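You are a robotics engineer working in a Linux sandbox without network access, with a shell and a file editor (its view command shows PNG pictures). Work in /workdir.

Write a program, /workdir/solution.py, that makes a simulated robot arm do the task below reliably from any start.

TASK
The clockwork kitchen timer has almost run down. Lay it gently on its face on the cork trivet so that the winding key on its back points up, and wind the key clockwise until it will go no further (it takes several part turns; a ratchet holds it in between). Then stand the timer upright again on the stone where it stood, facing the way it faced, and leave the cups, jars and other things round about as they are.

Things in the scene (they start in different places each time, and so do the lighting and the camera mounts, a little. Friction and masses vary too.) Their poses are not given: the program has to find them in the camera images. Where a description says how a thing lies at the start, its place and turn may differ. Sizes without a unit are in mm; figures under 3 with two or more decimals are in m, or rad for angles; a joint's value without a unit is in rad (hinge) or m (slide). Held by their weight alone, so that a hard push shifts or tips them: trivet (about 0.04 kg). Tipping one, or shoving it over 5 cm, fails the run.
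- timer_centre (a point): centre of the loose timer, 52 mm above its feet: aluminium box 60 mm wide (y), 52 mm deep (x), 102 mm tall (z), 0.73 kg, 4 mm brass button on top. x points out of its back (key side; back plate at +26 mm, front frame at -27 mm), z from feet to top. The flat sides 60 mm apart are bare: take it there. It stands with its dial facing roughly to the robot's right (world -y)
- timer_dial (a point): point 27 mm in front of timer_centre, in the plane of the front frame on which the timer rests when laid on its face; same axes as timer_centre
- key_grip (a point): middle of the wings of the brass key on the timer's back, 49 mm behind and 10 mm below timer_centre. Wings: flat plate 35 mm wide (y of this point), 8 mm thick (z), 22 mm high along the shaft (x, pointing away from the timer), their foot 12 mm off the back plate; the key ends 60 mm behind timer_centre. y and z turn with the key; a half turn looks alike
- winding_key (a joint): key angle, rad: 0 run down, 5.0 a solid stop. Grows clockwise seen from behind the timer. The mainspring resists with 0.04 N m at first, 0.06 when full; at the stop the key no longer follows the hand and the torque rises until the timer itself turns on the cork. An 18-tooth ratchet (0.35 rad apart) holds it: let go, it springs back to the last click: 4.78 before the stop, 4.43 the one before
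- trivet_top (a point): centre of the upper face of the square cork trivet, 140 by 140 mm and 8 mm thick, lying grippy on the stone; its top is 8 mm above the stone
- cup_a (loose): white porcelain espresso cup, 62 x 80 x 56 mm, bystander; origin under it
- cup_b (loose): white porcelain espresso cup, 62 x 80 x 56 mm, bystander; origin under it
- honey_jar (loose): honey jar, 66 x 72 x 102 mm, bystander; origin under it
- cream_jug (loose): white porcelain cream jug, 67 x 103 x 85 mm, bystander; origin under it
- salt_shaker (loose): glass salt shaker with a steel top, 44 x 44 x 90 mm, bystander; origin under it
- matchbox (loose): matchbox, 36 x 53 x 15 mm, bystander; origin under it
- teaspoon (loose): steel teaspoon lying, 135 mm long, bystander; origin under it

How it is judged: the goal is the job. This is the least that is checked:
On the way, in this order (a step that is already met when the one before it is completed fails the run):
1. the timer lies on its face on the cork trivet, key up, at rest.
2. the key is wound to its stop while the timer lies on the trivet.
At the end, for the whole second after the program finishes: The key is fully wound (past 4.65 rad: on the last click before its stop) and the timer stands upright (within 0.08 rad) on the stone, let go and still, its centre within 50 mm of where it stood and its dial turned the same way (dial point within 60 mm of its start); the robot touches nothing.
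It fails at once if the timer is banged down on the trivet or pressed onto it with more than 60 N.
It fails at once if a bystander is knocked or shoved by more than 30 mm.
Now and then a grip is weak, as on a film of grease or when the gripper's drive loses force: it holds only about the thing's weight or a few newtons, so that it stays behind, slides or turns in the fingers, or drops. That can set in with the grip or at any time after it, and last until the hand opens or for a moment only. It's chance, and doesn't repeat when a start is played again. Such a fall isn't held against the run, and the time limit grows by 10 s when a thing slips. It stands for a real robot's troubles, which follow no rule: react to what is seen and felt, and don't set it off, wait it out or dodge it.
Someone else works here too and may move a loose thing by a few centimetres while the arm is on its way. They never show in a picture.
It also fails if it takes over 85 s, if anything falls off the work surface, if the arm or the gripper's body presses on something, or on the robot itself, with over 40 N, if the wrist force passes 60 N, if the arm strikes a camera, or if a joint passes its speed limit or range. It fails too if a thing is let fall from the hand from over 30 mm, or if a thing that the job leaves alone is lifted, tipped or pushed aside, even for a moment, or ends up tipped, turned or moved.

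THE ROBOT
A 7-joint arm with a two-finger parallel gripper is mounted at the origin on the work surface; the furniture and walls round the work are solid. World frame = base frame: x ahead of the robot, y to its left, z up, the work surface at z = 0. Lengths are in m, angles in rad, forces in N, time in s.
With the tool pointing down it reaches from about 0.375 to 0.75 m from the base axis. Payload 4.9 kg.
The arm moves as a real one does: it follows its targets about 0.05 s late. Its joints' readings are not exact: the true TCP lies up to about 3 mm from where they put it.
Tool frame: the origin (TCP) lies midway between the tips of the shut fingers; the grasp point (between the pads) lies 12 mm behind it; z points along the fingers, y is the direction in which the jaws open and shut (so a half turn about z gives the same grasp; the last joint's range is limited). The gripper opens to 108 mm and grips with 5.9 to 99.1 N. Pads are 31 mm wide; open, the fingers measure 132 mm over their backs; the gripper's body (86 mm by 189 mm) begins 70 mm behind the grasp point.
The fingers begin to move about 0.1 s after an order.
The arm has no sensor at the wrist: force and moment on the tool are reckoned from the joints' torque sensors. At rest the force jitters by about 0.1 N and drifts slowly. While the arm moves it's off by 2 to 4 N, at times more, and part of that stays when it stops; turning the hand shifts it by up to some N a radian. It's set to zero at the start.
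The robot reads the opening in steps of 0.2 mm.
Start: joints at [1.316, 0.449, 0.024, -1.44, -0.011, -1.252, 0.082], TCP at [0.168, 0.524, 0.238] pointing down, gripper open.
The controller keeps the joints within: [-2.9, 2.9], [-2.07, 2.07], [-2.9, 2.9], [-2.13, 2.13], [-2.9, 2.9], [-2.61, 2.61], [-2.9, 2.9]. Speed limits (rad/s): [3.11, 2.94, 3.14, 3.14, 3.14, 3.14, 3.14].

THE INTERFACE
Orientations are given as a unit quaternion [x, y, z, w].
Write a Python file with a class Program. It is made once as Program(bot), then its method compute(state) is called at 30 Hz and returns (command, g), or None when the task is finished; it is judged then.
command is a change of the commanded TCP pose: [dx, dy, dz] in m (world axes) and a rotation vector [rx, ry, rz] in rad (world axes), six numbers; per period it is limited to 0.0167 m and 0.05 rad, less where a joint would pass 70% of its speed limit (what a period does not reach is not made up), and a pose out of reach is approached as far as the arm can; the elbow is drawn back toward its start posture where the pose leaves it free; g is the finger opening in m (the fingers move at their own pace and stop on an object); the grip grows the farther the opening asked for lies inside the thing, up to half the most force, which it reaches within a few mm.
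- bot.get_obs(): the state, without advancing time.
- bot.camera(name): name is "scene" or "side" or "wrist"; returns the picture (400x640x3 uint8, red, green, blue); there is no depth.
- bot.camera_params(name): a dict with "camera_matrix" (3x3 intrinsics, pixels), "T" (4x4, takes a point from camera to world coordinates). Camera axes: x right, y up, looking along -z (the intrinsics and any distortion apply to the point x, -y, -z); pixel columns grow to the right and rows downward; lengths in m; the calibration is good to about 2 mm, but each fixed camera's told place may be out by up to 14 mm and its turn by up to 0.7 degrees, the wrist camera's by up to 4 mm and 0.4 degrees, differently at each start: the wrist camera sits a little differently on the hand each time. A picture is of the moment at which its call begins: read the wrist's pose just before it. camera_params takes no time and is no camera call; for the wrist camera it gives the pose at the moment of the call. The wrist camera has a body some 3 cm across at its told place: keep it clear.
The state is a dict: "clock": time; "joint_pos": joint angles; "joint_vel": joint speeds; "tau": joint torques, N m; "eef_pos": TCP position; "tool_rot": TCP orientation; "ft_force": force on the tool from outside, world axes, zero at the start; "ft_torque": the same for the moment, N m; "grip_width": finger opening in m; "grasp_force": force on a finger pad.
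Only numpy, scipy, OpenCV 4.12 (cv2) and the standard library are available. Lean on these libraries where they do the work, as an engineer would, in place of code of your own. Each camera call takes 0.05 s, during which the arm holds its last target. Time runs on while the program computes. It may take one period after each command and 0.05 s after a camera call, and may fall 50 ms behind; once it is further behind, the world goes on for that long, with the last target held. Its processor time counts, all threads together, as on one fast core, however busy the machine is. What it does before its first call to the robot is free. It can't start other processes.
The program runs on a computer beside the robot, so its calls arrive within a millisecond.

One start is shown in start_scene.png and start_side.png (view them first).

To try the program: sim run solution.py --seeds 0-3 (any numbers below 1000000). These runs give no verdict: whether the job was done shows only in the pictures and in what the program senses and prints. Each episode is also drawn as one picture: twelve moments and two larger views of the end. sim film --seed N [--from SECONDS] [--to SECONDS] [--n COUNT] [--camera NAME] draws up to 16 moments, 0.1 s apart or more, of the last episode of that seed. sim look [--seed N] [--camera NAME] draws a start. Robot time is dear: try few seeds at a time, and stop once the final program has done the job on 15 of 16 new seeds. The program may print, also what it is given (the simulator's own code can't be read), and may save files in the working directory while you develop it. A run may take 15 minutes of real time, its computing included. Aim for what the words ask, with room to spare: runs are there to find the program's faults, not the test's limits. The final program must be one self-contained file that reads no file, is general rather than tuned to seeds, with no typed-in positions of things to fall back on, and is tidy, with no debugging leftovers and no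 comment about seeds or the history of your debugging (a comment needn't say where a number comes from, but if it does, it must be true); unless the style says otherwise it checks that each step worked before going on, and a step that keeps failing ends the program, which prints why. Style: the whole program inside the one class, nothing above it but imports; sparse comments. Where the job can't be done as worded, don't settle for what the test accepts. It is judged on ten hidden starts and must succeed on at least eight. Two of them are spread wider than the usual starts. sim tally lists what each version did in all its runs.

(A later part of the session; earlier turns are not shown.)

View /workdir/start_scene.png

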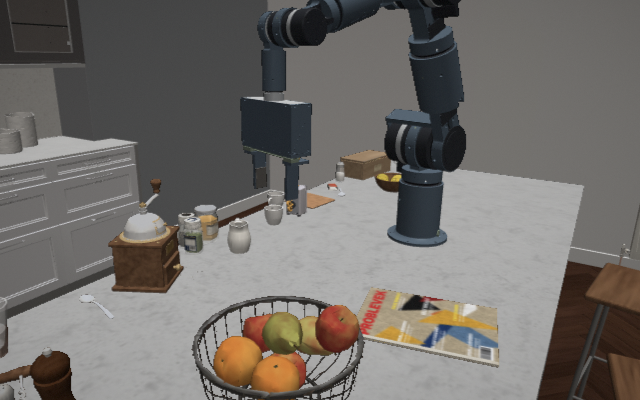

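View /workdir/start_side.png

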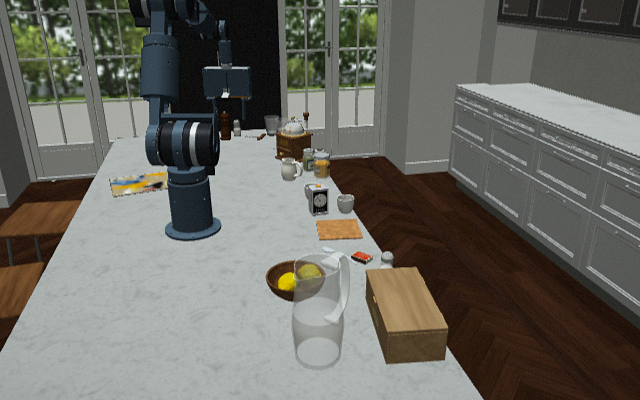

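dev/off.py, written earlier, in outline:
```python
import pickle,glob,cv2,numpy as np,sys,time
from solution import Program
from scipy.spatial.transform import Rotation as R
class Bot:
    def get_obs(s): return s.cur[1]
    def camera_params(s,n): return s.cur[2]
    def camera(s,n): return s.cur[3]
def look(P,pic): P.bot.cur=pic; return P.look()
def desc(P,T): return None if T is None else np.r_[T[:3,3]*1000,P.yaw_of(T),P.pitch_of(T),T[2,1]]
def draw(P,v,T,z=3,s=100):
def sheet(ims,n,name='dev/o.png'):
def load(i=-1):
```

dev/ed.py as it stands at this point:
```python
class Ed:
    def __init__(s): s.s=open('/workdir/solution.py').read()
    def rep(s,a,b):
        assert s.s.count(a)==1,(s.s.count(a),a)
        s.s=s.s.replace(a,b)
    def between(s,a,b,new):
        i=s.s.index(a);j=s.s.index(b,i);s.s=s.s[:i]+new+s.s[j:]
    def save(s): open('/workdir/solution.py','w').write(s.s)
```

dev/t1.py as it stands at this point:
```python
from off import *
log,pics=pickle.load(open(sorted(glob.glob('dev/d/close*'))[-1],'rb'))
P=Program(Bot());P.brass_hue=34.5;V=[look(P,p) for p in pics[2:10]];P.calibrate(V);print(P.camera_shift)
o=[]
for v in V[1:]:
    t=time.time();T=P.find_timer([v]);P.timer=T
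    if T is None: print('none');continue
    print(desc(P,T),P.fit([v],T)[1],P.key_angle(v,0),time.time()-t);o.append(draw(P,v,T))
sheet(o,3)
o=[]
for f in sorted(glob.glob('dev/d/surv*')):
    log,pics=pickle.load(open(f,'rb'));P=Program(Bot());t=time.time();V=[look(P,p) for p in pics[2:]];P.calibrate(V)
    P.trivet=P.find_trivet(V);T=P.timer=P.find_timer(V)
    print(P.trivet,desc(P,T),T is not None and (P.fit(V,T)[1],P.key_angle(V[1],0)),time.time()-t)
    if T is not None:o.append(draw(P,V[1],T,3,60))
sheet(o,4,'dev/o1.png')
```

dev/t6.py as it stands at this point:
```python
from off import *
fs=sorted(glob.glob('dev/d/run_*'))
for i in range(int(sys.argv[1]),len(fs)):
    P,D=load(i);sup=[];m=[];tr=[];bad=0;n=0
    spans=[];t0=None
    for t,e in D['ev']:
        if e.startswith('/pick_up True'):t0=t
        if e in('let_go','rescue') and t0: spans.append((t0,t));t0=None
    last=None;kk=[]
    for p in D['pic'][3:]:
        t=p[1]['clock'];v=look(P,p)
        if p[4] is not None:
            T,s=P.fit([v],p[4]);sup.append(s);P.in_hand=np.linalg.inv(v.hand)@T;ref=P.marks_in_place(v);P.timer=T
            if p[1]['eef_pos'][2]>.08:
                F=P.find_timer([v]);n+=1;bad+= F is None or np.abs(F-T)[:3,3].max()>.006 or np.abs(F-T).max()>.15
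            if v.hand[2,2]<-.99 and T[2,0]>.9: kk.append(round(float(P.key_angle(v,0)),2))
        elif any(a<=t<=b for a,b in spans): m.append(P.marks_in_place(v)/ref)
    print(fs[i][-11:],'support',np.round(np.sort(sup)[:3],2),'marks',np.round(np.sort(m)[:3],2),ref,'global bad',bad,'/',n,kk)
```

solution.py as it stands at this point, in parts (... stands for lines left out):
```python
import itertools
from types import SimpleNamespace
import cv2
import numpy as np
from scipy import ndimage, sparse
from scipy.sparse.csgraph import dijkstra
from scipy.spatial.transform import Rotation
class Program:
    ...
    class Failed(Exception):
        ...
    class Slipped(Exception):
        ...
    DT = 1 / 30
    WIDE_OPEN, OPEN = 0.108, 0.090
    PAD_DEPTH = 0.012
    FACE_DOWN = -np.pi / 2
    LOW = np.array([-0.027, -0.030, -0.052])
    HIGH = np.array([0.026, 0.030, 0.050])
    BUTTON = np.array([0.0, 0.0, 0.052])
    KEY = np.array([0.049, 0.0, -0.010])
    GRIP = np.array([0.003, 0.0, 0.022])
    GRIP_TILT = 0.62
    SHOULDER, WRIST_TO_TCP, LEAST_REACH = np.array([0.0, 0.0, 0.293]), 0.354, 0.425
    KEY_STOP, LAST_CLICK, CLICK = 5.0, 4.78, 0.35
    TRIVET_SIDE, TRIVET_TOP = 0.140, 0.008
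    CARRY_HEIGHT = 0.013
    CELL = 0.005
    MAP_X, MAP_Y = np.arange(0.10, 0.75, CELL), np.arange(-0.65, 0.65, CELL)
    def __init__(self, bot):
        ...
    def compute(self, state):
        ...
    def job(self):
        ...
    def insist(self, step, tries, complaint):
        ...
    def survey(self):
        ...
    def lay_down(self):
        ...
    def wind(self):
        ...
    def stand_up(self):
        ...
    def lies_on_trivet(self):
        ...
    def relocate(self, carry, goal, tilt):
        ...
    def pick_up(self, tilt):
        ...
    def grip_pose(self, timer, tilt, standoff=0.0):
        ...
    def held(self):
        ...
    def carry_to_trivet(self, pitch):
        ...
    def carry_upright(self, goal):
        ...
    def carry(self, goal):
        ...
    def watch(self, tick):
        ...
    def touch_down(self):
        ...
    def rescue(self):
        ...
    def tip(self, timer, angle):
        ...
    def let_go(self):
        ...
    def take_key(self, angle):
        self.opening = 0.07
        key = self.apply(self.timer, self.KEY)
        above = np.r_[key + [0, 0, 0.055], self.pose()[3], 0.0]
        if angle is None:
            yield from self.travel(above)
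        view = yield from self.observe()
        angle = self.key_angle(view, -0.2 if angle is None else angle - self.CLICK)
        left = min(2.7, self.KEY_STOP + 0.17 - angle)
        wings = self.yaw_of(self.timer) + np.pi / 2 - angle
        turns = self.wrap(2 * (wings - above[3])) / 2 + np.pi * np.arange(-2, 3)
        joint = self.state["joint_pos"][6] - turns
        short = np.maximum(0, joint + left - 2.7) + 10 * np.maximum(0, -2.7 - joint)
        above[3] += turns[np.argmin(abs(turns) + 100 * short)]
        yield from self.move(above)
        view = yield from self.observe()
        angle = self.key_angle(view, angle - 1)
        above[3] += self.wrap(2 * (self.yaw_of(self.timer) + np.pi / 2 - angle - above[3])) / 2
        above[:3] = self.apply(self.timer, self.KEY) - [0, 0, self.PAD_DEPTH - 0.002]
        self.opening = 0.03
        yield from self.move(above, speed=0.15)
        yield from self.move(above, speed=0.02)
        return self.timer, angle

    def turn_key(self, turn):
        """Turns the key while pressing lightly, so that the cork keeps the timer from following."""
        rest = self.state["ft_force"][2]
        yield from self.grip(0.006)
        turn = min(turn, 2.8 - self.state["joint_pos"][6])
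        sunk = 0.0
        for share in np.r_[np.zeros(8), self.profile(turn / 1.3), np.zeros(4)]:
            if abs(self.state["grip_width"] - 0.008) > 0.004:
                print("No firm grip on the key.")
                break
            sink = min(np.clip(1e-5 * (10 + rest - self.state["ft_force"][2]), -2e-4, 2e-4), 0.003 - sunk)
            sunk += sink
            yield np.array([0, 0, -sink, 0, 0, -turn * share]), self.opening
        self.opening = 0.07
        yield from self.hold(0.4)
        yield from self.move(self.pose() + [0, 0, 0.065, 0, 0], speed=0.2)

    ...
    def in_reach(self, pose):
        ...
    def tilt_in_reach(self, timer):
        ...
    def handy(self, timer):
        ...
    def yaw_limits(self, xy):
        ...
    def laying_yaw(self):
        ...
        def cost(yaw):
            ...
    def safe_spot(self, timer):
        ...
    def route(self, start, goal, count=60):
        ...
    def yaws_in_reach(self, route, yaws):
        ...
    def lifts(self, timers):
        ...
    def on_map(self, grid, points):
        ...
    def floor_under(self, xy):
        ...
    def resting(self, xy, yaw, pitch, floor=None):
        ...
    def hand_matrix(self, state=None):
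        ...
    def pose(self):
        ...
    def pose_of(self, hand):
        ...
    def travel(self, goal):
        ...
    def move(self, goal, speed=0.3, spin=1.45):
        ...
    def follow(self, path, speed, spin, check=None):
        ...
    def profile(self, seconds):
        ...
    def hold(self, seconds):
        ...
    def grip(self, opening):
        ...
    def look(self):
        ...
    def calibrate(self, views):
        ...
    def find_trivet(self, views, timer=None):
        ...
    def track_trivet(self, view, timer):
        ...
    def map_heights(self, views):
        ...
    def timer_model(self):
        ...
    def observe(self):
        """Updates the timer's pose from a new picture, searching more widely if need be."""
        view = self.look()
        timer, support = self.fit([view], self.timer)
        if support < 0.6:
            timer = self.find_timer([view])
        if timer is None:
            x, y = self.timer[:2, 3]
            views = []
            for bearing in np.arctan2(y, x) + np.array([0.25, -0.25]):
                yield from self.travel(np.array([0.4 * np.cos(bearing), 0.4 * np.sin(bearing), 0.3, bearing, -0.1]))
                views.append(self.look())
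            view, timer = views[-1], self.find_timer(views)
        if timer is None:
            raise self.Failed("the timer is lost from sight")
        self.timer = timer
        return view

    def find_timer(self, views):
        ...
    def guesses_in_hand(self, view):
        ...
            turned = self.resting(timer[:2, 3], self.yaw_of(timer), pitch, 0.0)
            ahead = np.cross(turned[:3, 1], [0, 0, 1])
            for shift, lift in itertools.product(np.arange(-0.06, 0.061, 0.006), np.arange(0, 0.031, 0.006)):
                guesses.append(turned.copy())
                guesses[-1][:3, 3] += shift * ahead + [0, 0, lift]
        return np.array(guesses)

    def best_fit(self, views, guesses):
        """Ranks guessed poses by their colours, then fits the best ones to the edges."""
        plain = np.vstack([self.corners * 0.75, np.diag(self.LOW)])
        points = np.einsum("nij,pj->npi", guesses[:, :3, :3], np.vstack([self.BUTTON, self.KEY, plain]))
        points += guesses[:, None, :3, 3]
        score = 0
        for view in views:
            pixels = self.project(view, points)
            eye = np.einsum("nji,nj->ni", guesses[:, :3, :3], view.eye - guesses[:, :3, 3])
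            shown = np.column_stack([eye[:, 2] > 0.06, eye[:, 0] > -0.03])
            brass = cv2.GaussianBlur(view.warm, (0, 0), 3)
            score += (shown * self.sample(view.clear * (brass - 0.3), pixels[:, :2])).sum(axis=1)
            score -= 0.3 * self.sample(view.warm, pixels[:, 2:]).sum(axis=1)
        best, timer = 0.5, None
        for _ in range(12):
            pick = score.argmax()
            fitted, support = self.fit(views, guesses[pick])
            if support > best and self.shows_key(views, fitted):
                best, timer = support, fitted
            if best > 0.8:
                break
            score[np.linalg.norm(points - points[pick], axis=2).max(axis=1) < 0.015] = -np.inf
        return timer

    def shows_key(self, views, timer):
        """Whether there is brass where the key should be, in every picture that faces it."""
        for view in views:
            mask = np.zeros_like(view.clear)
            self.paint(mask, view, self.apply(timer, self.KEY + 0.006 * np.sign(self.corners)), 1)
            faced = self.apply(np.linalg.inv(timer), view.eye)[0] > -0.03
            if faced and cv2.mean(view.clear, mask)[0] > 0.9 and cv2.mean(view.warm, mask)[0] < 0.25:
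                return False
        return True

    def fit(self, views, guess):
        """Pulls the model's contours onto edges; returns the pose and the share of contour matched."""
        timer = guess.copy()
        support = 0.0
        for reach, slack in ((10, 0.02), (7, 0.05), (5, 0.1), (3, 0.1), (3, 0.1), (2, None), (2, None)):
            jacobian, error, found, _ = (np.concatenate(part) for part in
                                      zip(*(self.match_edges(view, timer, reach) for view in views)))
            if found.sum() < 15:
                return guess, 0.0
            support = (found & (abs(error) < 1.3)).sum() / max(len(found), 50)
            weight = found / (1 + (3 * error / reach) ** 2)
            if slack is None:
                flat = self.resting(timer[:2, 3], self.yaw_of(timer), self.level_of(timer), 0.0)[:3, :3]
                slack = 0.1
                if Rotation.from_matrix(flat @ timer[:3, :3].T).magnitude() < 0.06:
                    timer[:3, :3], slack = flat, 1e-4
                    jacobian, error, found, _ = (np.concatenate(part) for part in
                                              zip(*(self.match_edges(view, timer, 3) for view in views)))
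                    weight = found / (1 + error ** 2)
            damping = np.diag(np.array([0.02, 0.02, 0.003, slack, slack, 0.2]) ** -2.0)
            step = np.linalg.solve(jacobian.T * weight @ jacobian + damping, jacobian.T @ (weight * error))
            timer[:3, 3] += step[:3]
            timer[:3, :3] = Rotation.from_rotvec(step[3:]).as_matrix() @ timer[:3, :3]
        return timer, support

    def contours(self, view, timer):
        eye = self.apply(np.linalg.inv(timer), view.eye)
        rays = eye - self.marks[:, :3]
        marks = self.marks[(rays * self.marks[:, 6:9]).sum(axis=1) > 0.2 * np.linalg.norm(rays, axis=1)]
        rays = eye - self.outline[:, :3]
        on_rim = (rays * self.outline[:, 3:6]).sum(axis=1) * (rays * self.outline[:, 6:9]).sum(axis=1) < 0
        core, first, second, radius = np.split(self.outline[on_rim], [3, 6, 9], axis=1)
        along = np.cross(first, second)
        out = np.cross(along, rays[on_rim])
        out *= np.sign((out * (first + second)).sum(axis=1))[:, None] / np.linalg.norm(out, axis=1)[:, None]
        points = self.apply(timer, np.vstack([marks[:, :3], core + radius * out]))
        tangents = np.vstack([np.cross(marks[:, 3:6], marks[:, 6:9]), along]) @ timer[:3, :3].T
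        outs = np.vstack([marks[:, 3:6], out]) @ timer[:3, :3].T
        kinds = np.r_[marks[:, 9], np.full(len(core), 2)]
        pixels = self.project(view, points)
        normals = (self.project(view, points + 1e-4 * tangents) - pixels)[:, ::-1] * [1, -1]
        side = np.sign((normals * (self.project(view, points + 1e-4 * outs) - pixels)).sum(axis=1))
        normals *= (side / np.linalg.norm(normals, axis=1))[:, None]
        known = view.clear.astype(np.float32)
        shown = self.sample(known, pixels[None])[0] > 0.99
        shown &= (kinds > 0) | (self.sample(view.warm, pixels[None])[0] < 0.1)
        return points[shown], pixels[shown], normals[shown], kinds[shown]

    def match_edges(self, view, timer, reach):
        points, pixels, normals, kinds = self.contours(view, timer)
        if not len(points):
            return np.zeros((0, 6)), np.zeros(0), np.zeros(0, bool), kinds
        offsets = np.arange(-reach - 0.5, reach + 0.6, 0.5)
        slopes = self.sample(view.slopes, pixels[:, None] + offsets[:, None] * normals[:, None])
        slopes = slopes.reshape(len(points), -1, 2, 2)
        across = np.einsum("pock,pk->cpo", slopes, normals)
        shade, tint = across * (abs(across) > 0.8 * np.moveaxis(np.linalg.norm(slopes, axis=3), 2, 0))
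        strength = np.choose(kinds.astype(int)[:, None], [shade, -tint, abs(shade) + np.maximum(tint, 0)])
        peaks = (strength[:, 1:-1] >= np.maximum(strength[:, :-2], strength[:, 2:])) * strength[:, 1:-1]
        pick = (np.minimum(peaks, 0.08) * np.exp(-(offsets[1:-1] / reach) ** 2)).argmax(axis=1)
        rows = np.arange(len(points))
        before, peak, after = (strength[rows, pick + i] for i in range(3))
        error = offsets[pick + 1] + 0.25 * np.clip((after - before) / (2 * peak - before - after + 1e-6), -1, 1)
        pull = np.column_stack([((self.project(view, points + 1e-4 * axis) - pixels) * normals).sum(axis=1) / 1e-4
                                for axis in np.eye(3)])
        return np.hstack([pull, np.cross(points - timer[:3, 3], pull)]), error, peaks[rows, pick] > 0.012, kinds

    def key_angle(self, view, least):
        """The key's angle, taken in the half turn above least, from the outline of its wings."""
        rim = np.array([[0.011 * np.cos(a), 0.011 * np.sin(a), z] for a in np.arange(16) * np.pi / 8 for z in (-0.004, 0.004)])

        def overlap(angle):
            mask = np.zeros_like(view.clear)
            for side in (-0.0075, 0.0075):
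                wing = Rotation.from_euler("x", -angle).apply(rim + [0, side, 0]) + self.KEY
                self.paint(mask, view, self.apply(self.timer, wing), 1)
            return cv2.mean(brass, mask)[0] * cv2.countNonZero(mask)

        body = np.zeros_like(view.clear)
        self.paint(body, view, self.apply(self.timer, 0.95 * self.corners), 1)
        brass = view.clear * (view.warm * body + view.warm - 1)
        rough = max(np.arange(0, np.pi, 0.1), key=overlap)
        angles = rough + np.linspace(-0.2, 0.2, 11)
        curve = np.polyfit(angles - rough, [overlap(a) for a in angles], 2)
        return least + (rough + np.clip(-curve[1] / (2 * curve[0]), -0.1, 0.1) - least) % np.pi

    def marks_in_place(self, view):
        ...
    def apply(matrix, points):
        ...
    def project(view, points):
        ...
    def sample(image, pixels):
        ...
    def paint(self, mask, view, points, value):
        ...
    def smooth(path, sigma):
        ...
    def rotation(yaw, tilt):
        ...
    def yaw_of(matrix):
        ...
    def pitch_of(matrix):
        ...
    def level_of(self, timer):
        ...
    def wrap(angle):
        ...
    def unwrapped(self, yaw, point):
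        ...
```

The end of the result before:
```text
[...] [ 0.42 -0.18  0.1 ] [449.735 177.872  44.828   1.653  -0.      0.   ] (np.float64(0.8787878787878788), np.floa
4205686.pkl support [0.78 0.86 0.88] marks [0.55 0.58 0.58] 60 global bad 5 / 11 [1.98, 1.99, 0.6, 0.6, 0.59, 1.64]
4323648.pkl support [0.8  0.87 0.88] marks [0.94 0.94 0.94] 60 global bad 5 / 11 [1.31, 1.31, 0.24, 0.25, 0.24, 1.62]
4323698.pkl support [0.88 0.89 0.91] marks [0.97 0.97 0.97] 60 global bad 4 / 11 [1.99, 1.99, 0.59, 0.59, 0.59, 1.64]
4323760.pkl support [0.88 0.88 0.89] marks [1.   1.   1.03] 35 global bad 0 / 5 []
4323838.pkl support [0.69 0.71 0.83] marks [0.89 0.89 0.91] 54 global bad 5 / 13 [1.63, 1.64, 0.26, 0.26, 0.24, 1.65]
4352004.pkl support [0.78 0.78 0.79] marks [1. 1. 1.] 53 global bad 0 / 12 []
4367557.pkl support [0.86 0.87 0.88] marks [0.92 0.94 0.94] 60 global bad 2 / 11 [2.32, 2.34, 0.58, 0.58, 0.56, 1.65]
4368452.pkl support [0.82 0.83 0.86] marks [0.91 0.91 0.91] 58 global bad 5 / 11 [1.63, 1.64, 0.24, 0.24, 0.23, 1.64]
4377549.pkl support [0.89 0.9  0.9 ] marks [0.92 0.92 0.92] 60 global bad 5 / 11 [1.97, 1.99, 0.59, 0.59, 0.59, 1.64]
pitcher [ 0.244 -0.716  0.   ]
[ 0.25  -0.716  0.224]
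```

```bash
cd /workdir; cat > dev/t7.py <<'E'
from off import *
o=[]
def dbg(P,V):
    f=P.fit
    def g(v,x):
        T,s=f(v,x);print('   ',desc(P,x)[:5].round(1),'->',desc(P,T).round(2),round(s,2),P.shows_key(V,T));return T,s
    P.fit=g;P.find_timer(V);P.fit=f
def show(v):
    im=v.image.copy();m=v.warm*(v.value>.45)>0;im[m]=(im[m]*[.5,1,2]).clip(0,255);o.append(im)
for f in sorted(glob.glob('dev/d/surv*'))[7:9]:
    log,pics=pickle.load(open(f,'rb'));P=Program(Bot());V=[look(P,p) for p in pics[2:]];P.calibrate(V);print(f);dbg(P,V);[show(v) for v in V]
P,D=load(1)
for p in D['pic'][3:]:
    if p[4] is not None and p[1]['eef_pos'][2]>.08:
        v=look(P,p);F=P.find_timer([v])
        if (F is None or np.abs(F-p[4]).max()>.15) and len(o)<9: print(desc(P,p[4]));dbg(P,[v]);show(v)
sheet(o,3)
E
python3 dev/t7.py
```

View /workdir/dev/o.png

```text
dev/d/surv_1799213458361.pkl
    [447.2 268.   56.   -2.8  -0. ] -> [441.29 256.75  61.12  -2.74  -0.12   0.02] 0.29 False
    [369.1 591.6  56.   -0.   -0. ] -> [369.06 591.59  56.    -0.    -0.     0.  ] 0.0 True
    [369.1 591.6  56.    0.3  -0. ] -> [369.06 591.59  56.     0.35  -0.     0.  ] 0.0 True
    [369.1 591.6  56.    0.7  -0. ] -> [369.06 591.59  56.     0.7   -0.     0.  ] 0.0 True
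    [369.1 591.6  56.    1.   -0. ] -> [369.06 591.59  56.     1.05  -0.     0.  ] 0.0 True
    [369.1 591.6  56.    1.9  -0. ] -> [369.06 591.59  56.     1.92  -0.     0.  ] 0.0 True
    [369.1 591.6  56.   -1.4  -0. ] -> [369.06 591.59  56.    -1.4   -0.     0.  ] 0.0 False
    [369.1 591.6  56.   -1.   -0. ] -> [369.06 591.59  56.    -1.05  -0.     0.  ] 0.0 False
    [369.1 591.6  56.   -0.7  -0. ] -> [380.43 592.98  48.86  -0.74  -0.09   0.02] 0.19 True
    [369.1 591.6  56.   -0.3  -0. ] -> [369.06 591.59  56.    -0.35  -0.     0.  ] 0.0 True
    [397.4 541.3  56.    1.4  -0. ] -> [397.44 541.28  56.     1.4   -0.     0.  ] 0.0 True
    [414.5 541.3  56.    1.7  -0. ] -> [414.46 541.28  56.     1.75  -0.     0.  ] 0.0 True
dev/d/surv_1799213464085.pkl
    [370.  591.1  56.   -0.   -0. ] -> [370.   591.05  56.    -0.    -0.     0.  ] 0.0 True
    [370.  591.1  56.    0.3  -0. ] -> [370.   591.05  56.     0.35  -0.     0.  ] 0.0 True
    [370.  591.1  56.    0.7  -0. ] -> [370.   591.05  56.     0.7   -0.     0.  ] 0.0 True
    [370.  591.1  56.    1.   -0. ] -> [370.   591.05  56.     1.05  -0.     0.  ] 0.0 True
    [370.  591.1  56.    2.1  -0. ] -> [370.   591.05  56.     2.09  -0.     0.  ] 0.0 True
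    [370.  591.1  56.   -1.4  -0. ] -> [370.   591.05  56.    -1.4   -0.     0.  ] 0.0 False
    [370.  591.1  56.   -1.   -0. ] -> [370.   591.05  56.    -1.05  -0.     0.  ] 0.0 False
    [370.  591.1  56.   -0.7  -0. ] -> [370.   591.05  56.    -0.7   -0.     0.  ] 0.0 True
    [370.  591.1  56.   -0.3  -0. ] -> [370.   591.05  56.    -0.35  -0.     0.  ] 0.0 True
    [398.5 540.5  56.    1.4  -0. ] -> [398.52 540.49  56.     1.4   -0.     0.  ] 0.0 True
    [415.5 540.5  56.    1.7  -0. ] -> [415.54 540.49  56.     1.75  -0.     0.  ] 0.0 True
    [431.5 546.3  56.    2.1  -0. ] -> [435.85 549.84  59.47   2.25   0.    -0.  ] 0.15 True
[ 414.189 -185.796   35.403    1.649   -1.571    0.   ]
    [ 411.5 -168.    56.     1.6   -0. ] -> [ 412.03 -168.87   50.24    1.64   -0.      0.  ] 0.32 True
    [ 411.5 -168.    56.     3.1   -0. ] -> [ 409.41 -164.95   61.21   -3.07   -0.     -0.  ] 0.42 True
    [ 411.5 -168.    56.     0.2   -0. ] -> [ 411.05 -169.73   43.56    0.09    0.03    0.05] 0.56 True
    [ 411.5 -168.    56.     0.5   -0. ] -> [ 412.98 -166.73   53.37    0.48   -0.07   -0.02] 0.32 True
    [ 411.5 -168.    56.     2.1   -0. ] -> [ 412.86 -168.54   54.89    2.16   -0.      0.  ] 0.21 True
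    [ 411.5 -168.    56.     1.2   -0. ] -> [ 411.43 -168.06   64.02    1.28    0.      0.  ] 0.32 True
    [ 411.5 -168.    56.    -0.2   -0. ] -> [ 410.99 -166.55   58.86   -0.05    0.      0.  ] 0.23 True
    [ 399.9 -234.3   56.     1.2   -0. ] -> [ 399.47 -228.93   64.57    1.21   -0.     -0.  ] 0.21 True
    [ 416.7 -237.3   56.     1.6   -0. ] -> [ 415.15 -235.5    54.53    1.49   -0.06   -0.02] 0.3 True
    [ 433.4 -234.3   56.     1.9   -0. ] -> [ 426.41 -230.01   62.47    1.84   -0.1     0.  ] 0.27 True
    [ 469.9 -193.2   31.     0.    -1.6] -> [ 471.81 -194.36   28.48   -0.02   -1.46   -0.03] 0.15 True
    [ 372.9 -219.2   31.    -2.6   -1.6] -> [ 372.85 -216.36   38.07   -2.6    -1.57   -0.  ] 0.2 True
[ 414.007 -185.677   35.916    1.653   -1.571   -0.   ]
    [ 409.7 -169.3   56.    -3.    -0. ] -> [ 407.03 -166.74   66.42   -3.04    0.01    0.08] 0.62 True
    [ 409.7 -169.3   56.     0.2   -0. ] -> [ 410.08 -170.84   43.46    0.07   -0.     -0.  ] 0.48 True
    [ 409.7 -169.3   56.     1.6   -0. ] -> [ 414.14 -170.9    36.3     1.58    0.     -0.  ] 0.45 True
    [ 409.7 -169.3   56.    -2.6   -0. ] -> [ 409.05 -169.59   44.12   -2.87    0.      0.  ] 0.35 True
    [ 409.7 -169.3   56.     3.    -0. ] -> [ 413.66 -171.17   45.67    2.92   -0.      0.  ] 0.43 True
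    [ 403.3 -231.7   56.     1.2   -0. ] -> [ 403.27 -231.66   56.      1.22   -0.      0.  ] 0.0 True
    [ 420.  -234.6   56.     1.6   -0. ] -> [ 416.11 -232.28   61.7     1.6    -0.05   -0.05] 0.27 True
    [ 436.8 -231.7   56.     1.9   -0. ] -> [ 436.78 -231.66   56.      1.92   -0.      0.  ] 0.0 True
    [ 473.7 -180.5   31.     0.2   -1.6] -> [ 473.74 -180.52   31.      0.17   -1.57    0.  ] 0.0 True
    [ 404.7 -238.4   31.    -1.9   -1.6] -> [ 405.08 -237.2    36.93   -1.95   -1.72   -0.01] 0.19 True
    [ 413.5 -240.8   31.    -1.7   -1.6] -> [ 419.34 -242.51   32.97   -1.51   -1.57    0.  ] 0.29 True
    [ 422.5 -241.5   31.    -1.6   -1.6] -> [ 419.24 -243.88   30.17   -1.61   -1.59    0.11] 0.27 True
[ 415.181 -186.529   34.76     1.654   -1.571    0.   ]
```

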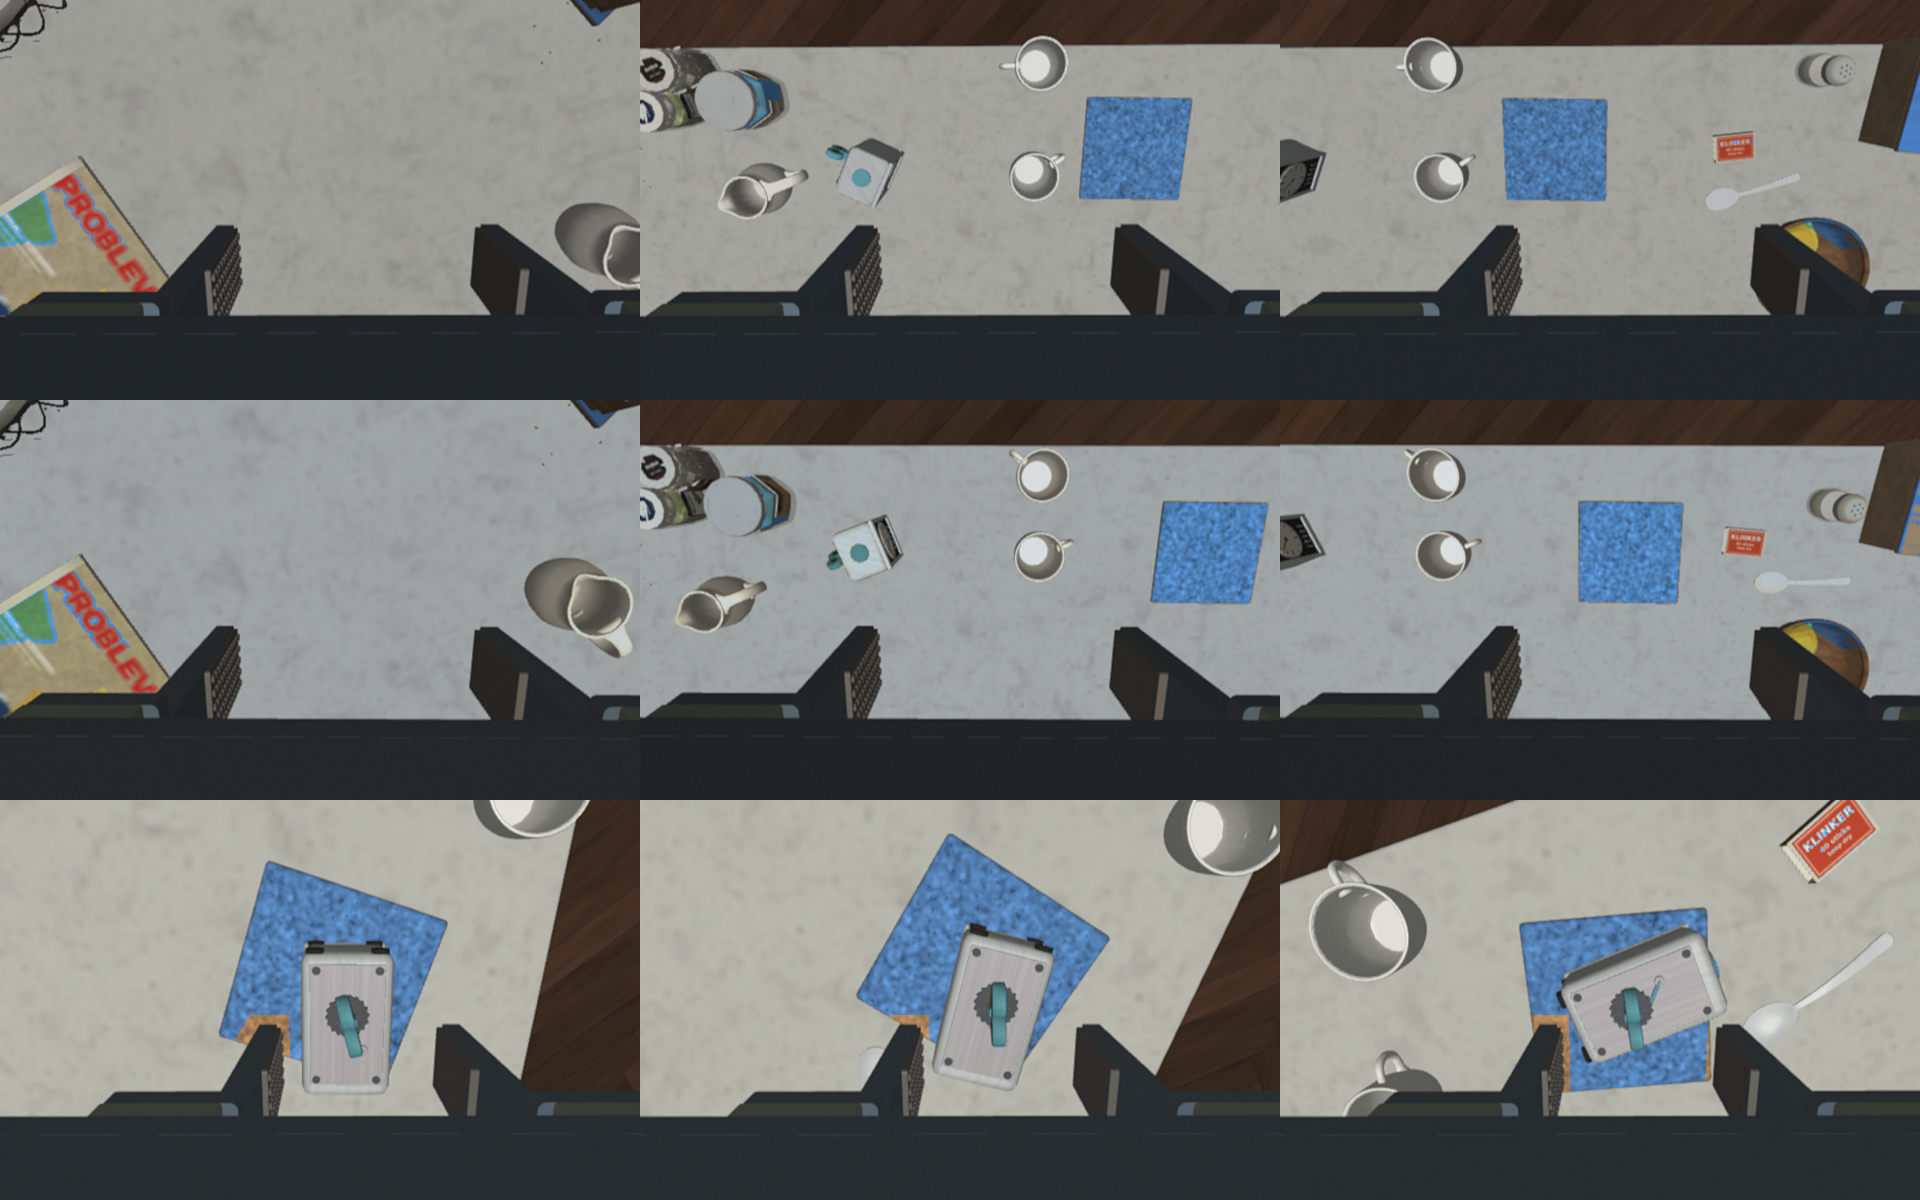

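```bash
cd /workdir; python3 - <<'E'
import sys;sys.path.insert(0,'dev')
from ed import Ed
e=Ed();rep=e.rep
e.between("    def best_fit(","    def shows_key(",'''    def best_fit(self, views, guesses):
        """Sifts guessed poses by colour, then by nearness to edges, and fits the best of them."""
        plain = np.vstack([self.corners * 0.75, self.corners * [0.8, 0.8, 0]])
        points = np.einsum("nij,pj->npi", guesses[:, :3, :3], np.vstack([self.BUTTON, self.KEY, plain]))
        points += guesses[:, None, :3, 3]
        colour, coverage = 0, []
        for view in views:
            pixels = self.project(view, points)
            eye = np.einsum("nji,nj->ni", guesses[:, :3, :3], view.eye - guesses[:, :3, 3])
            shown = np.column_stack([eye[:, 2] > 0.08, eye[:, 0] > -0.03])
            brass = cv2.GaussianBlur(cv2.dilate(view.warm, np.ones((7, 7))), (0, 0), 3)
            colour += (shown * self.sample(view.clear * (brass - 0.85), pixels[:, :2])).sum(axis=1)
            colour -= 0.1 * self.sample(view.warm, pixels[:, 2:]).sum(axis=1)
            coverage.append(self.sample(view.clear, pixels).mean(axis=1))
        colour += 3 * np.minimum(0, np.max(coverage, axis=0) - 0.5)
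        ranking = []
        for _ in range(300):
            pick = colour.argmax()
            if colour[pick] < -1.2:
                break
            colour[np.abs(points[:, [2, 9]] - points[pick, [2, 9]]).max(axis=(1, 2)) < 0.003] = -np.inf
            view = views[np.argmax([share[pick] for share in coverage])]
            reach = self.in_pixels(view, guesses[pick], 0.005)
            _, error, found, _ = self.match_edges(view, guesses[pick], reach)
            ranking.append(((found * np.exp(-(error / reach) ** 2)).sum() / max(len(found), 50), pick))
        best, timer = 0.62, None
        for _, pick in sorted(ranking, reverse=True)[:10]:
            fitted, support = self.fit(views, guesses[pick])
            if support > best and self.shows_key(views, fitted):
                best, timer = support, fitted
        return timer

''')
e.between("        timer = guess.copy()\n        support = 0.0","    def contours(",'''        timer = guess.copy()
        for reach, slack in ((0.008, 0.02), (0.005, 0.05), (0.003, 0.1), (0.002, 0.1), (0, 0.1), (0, None), (0, None)):
            if slack is None:
                level = self.resting(timer[:2, 3], self.yaw_of(timer), self.level_of(timer), 0.0)[:3, :3]
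                slack = 0.1
                if Rotation.from_matrix(level @ timer[:3, :3].T).magnitude() < 0.05:
                    timer[:3, :3], slack = level, 1e-4
            reach = max(3, *(self.in_pixels(view, timer, reach) for view in views))
            jacobian, error, found, _ = map(np.concatenate, zip(*(self.match_edges(v, timer, reach) for v in views)))
            if found.sum() < 15:
                return guess, 0.0
            weight = found / (1 + (3 * error / reach) ** 2)
            damping = np.diag(np.array([0.02, 0.02, 0.003, slack, slack, 0.2]) ** -2.0)
            step = np.linalg.solve(jacobian.T * weight @ jacobian + damping, jacobian.T @ (weight * error))
            timer[:3, 3] += step[:3]
            timer[:3, :3] = Rotation.from_rotvec(step[3:]).as_matrix() @ timer[:3, :3]
        return timer, (found & (abs(error) < 1.3)).sum() / max(len(found), 50)

    @staticmethod
    def in_pixels(view, timer, length):
        return min(16, round(length * view.matrix[0, 0] / np.linalg.norm(timer[:3, 3] - view.eye)))

''')
rep('''        known = view.clear.astype(np.float32)
        shown = self.sample(known, pixels[None])[0] > 0.99
''','''        if not len(points):
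            return points, pixels, normals, kinds
        shown = self.sample(view.clear, pixels[None])[0] > 0
''')
rep("        if support < 0.6:\n            timer = self.find_timer([view])\n","""        if support < 0.72:
            found = self.find_timer([view])
            if support < 0.6 or found is not None and self.fit([view], found)[1] > support:
                timer = found
""")
rep("self.key_angle(view, -0.2 if angle is None else angle - self.CLICK)","self.key_angle(view, 0.08 if angle is None else angle - self.CLICK)")
rep("        return least + (rough + np.clip(-curve[1] / (2 * curve[0]), -0.1, 0.1) - least) % np.pi\n",
"""        least = min(least, self.KEY_STOP - np.pi)
        return least + (rough + np.clip(-curve[1] / (2 * curve[0]), -0.1, 0.1) - least) % np.pi
""")
rep('''        sunk = 0.0
        for share in np.r_[np.zeros(8), self.profile(turn / 1.3), np.zeros(4)]:
''','''        sunk, torques, resisted = 0.0, [], 0
        for share in np.r_[np.zeros(8), self.profile(turn / 1.3), np.zeros(4)]:
            torques.append(self.state["ft_torque"][2])
            resisted += len(torques) > 14 and torques[-1] - np.median(torques[-14:]) > 0.2
            if resisted > 4:
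                break
''')
e.save()
E
python3 dev/t1.py | cut -c1-110; time python3 dev/t6.py 0
```

```text
[ 0.001 -0.002  0.   ]
[451.723 130.913  49.883   1.549  -0.      0.   ] 0.86 1.6990429447852762 0.2576766014099121
[450.638 131.614  50.75    1.547  -0.      0.   ] 0.946969696969697 1.9587720986169572 0.2799248695373535
[451.267 131.083  50.932   1.548   0.      0.   ] 0.9230769230769231 1.9664764910066266 0.1699826717376709
[450.502 132.019  50.963   1.551   0.      0.   ] 0.946969696969697 1.948776989166978 0.26303672790527344
[451.244 131.301  47.519   1.537  -0.     -0.   ] 0.875 1.0842489626556018 0.2571568489074707
[454.39  128.895  51.32    1.545   0.     -0.   ] 0.9583333333333334 1.5456435703479574 0.24322175979614258
[454.255 130.012  49.527   1.547   0.     -0.   ] 0.9 1.8850882352941178 0.23186540603637695
[ 0.46  -0.215  0.3  ] [453.04  134.753  51.212   1.552  -0.      0.   ] (np.float64(0.8894230769230769), np.f
[ 0.46  -0.095  1.3  ] [389.148 302.145  47.557   2.078   0.     -0.   ] (np.float64(0.9256198347107438), np.f
[ 0.475 -0.23   0.1  ] [487.603 140.979  50.564   1.591   0.     -0.   ] (np.float64(0.9380530973451328), np.f
[ 0.415 -0.185  1.3  ] [476.469  96.661  55.919   1.788  -0.      0.   ] (np.float64(0.9336283185840708), np.f
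[ 0.415 -0.1    1.5  ] [339.602 311.61   47.191   1.979   0.      0.   ] (np.float64(0.9642857142857143), np.f
[ 0.425 -0.2    0.3  ] [491.74  128.857  49.699   1.154  -0.     -0.   ] (np.float64(0.8421052631578947), np.f
[ 0.44 -0.18  1.4 ] [467.588  89.536  52.883   1.334   0.     -0.   ] (np.float64(0.8605769230769231), np.floa
[ 0.43  -0.115  0.   ] [412.392 237.991  48.642   1.139  -0.      0.   ] (np.float64(0.8551724137931035), np.f
[ 0.43  -0.215  0.   ] [442.55  237.157  48.899   1.968   0.     -0.   ] (np.float64(0.8342541436464088), np.f
[ 0.42 -0.08  0.3 ] [458.372 130.485  48.538   1.408  -0.      0.   ] (np.float64(0.9086538461538461), np.floa
[ 0.405 -0.185  0.   ] [393.771 175.316  49.3     1.944  -0.     -0.   ] (np.float64(0.8543689320388349), np.f
[ 0.42 -0.18  0.1 ] [450.276 177.137  45.743   1.625  -0.      0.   ] (np.float64(0.8542713567839196), np.floa
4205686.pkl support [0.75 0.86 0.88] marks [0.55 0.58 0.58] 60 global bad 3 / 11 [1.98, 1.99, 0.6, 0.6, 0.59, 1.64]
4323648.pkl support [0.82 0.87 0.88] marks [0.91 0.91 0.94] 60 global bad 3 / 11 [1.31, 1.31, 0.24, 0.25, 0.24, 1.62]
4323698.pkl support [0.88 0.89 0.91] marks [0.97 0.97 0.97] 60 global bad 3 / 11 [1.99, 1.99, 0.59, 0.59, 0.59, 1.64]
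4323760.pkl support [0.86 0.88 0.88] marks [1. 1. 1.] 36 global bad 0 / 5 []
4323838.pkl support [0.7  0.77 0.81] marks [0.89 0.89 0.91] 54 global bad 3 / 13 [1.63, 1.64, 0.26, 0.26, 0.24, 1.65]
4352004.pkl support [0.78 0.78 0.78] marks [0.97 1.   1.  ] 53 global bad 1 / 12 []
4367557.pkl support [0.8  0.86 0.86] marks [0.92 0.92 0.92] 60 global bad 1 / 11 [2.32, 2.34, 0.58, 0.58, 0.56, 1.65]
4368452.pkl support [0.82 0.84 0.86] marks [0.91 0.91 0.94] 58 global bad 3 / 11 [1.63, 1.64, 0.23, 0.24, 0.23, 1.64]
4377549.pkl support [0.88 0.9  0.9 ] marks [0.92 0.92 0.92] 60 global bad 3 / 11 [1.97, 1.99, 0.59, 0.59, 0.59, 1.64]

real	0m20.723s
user	0m20.870s
sys	0m0.221s
```

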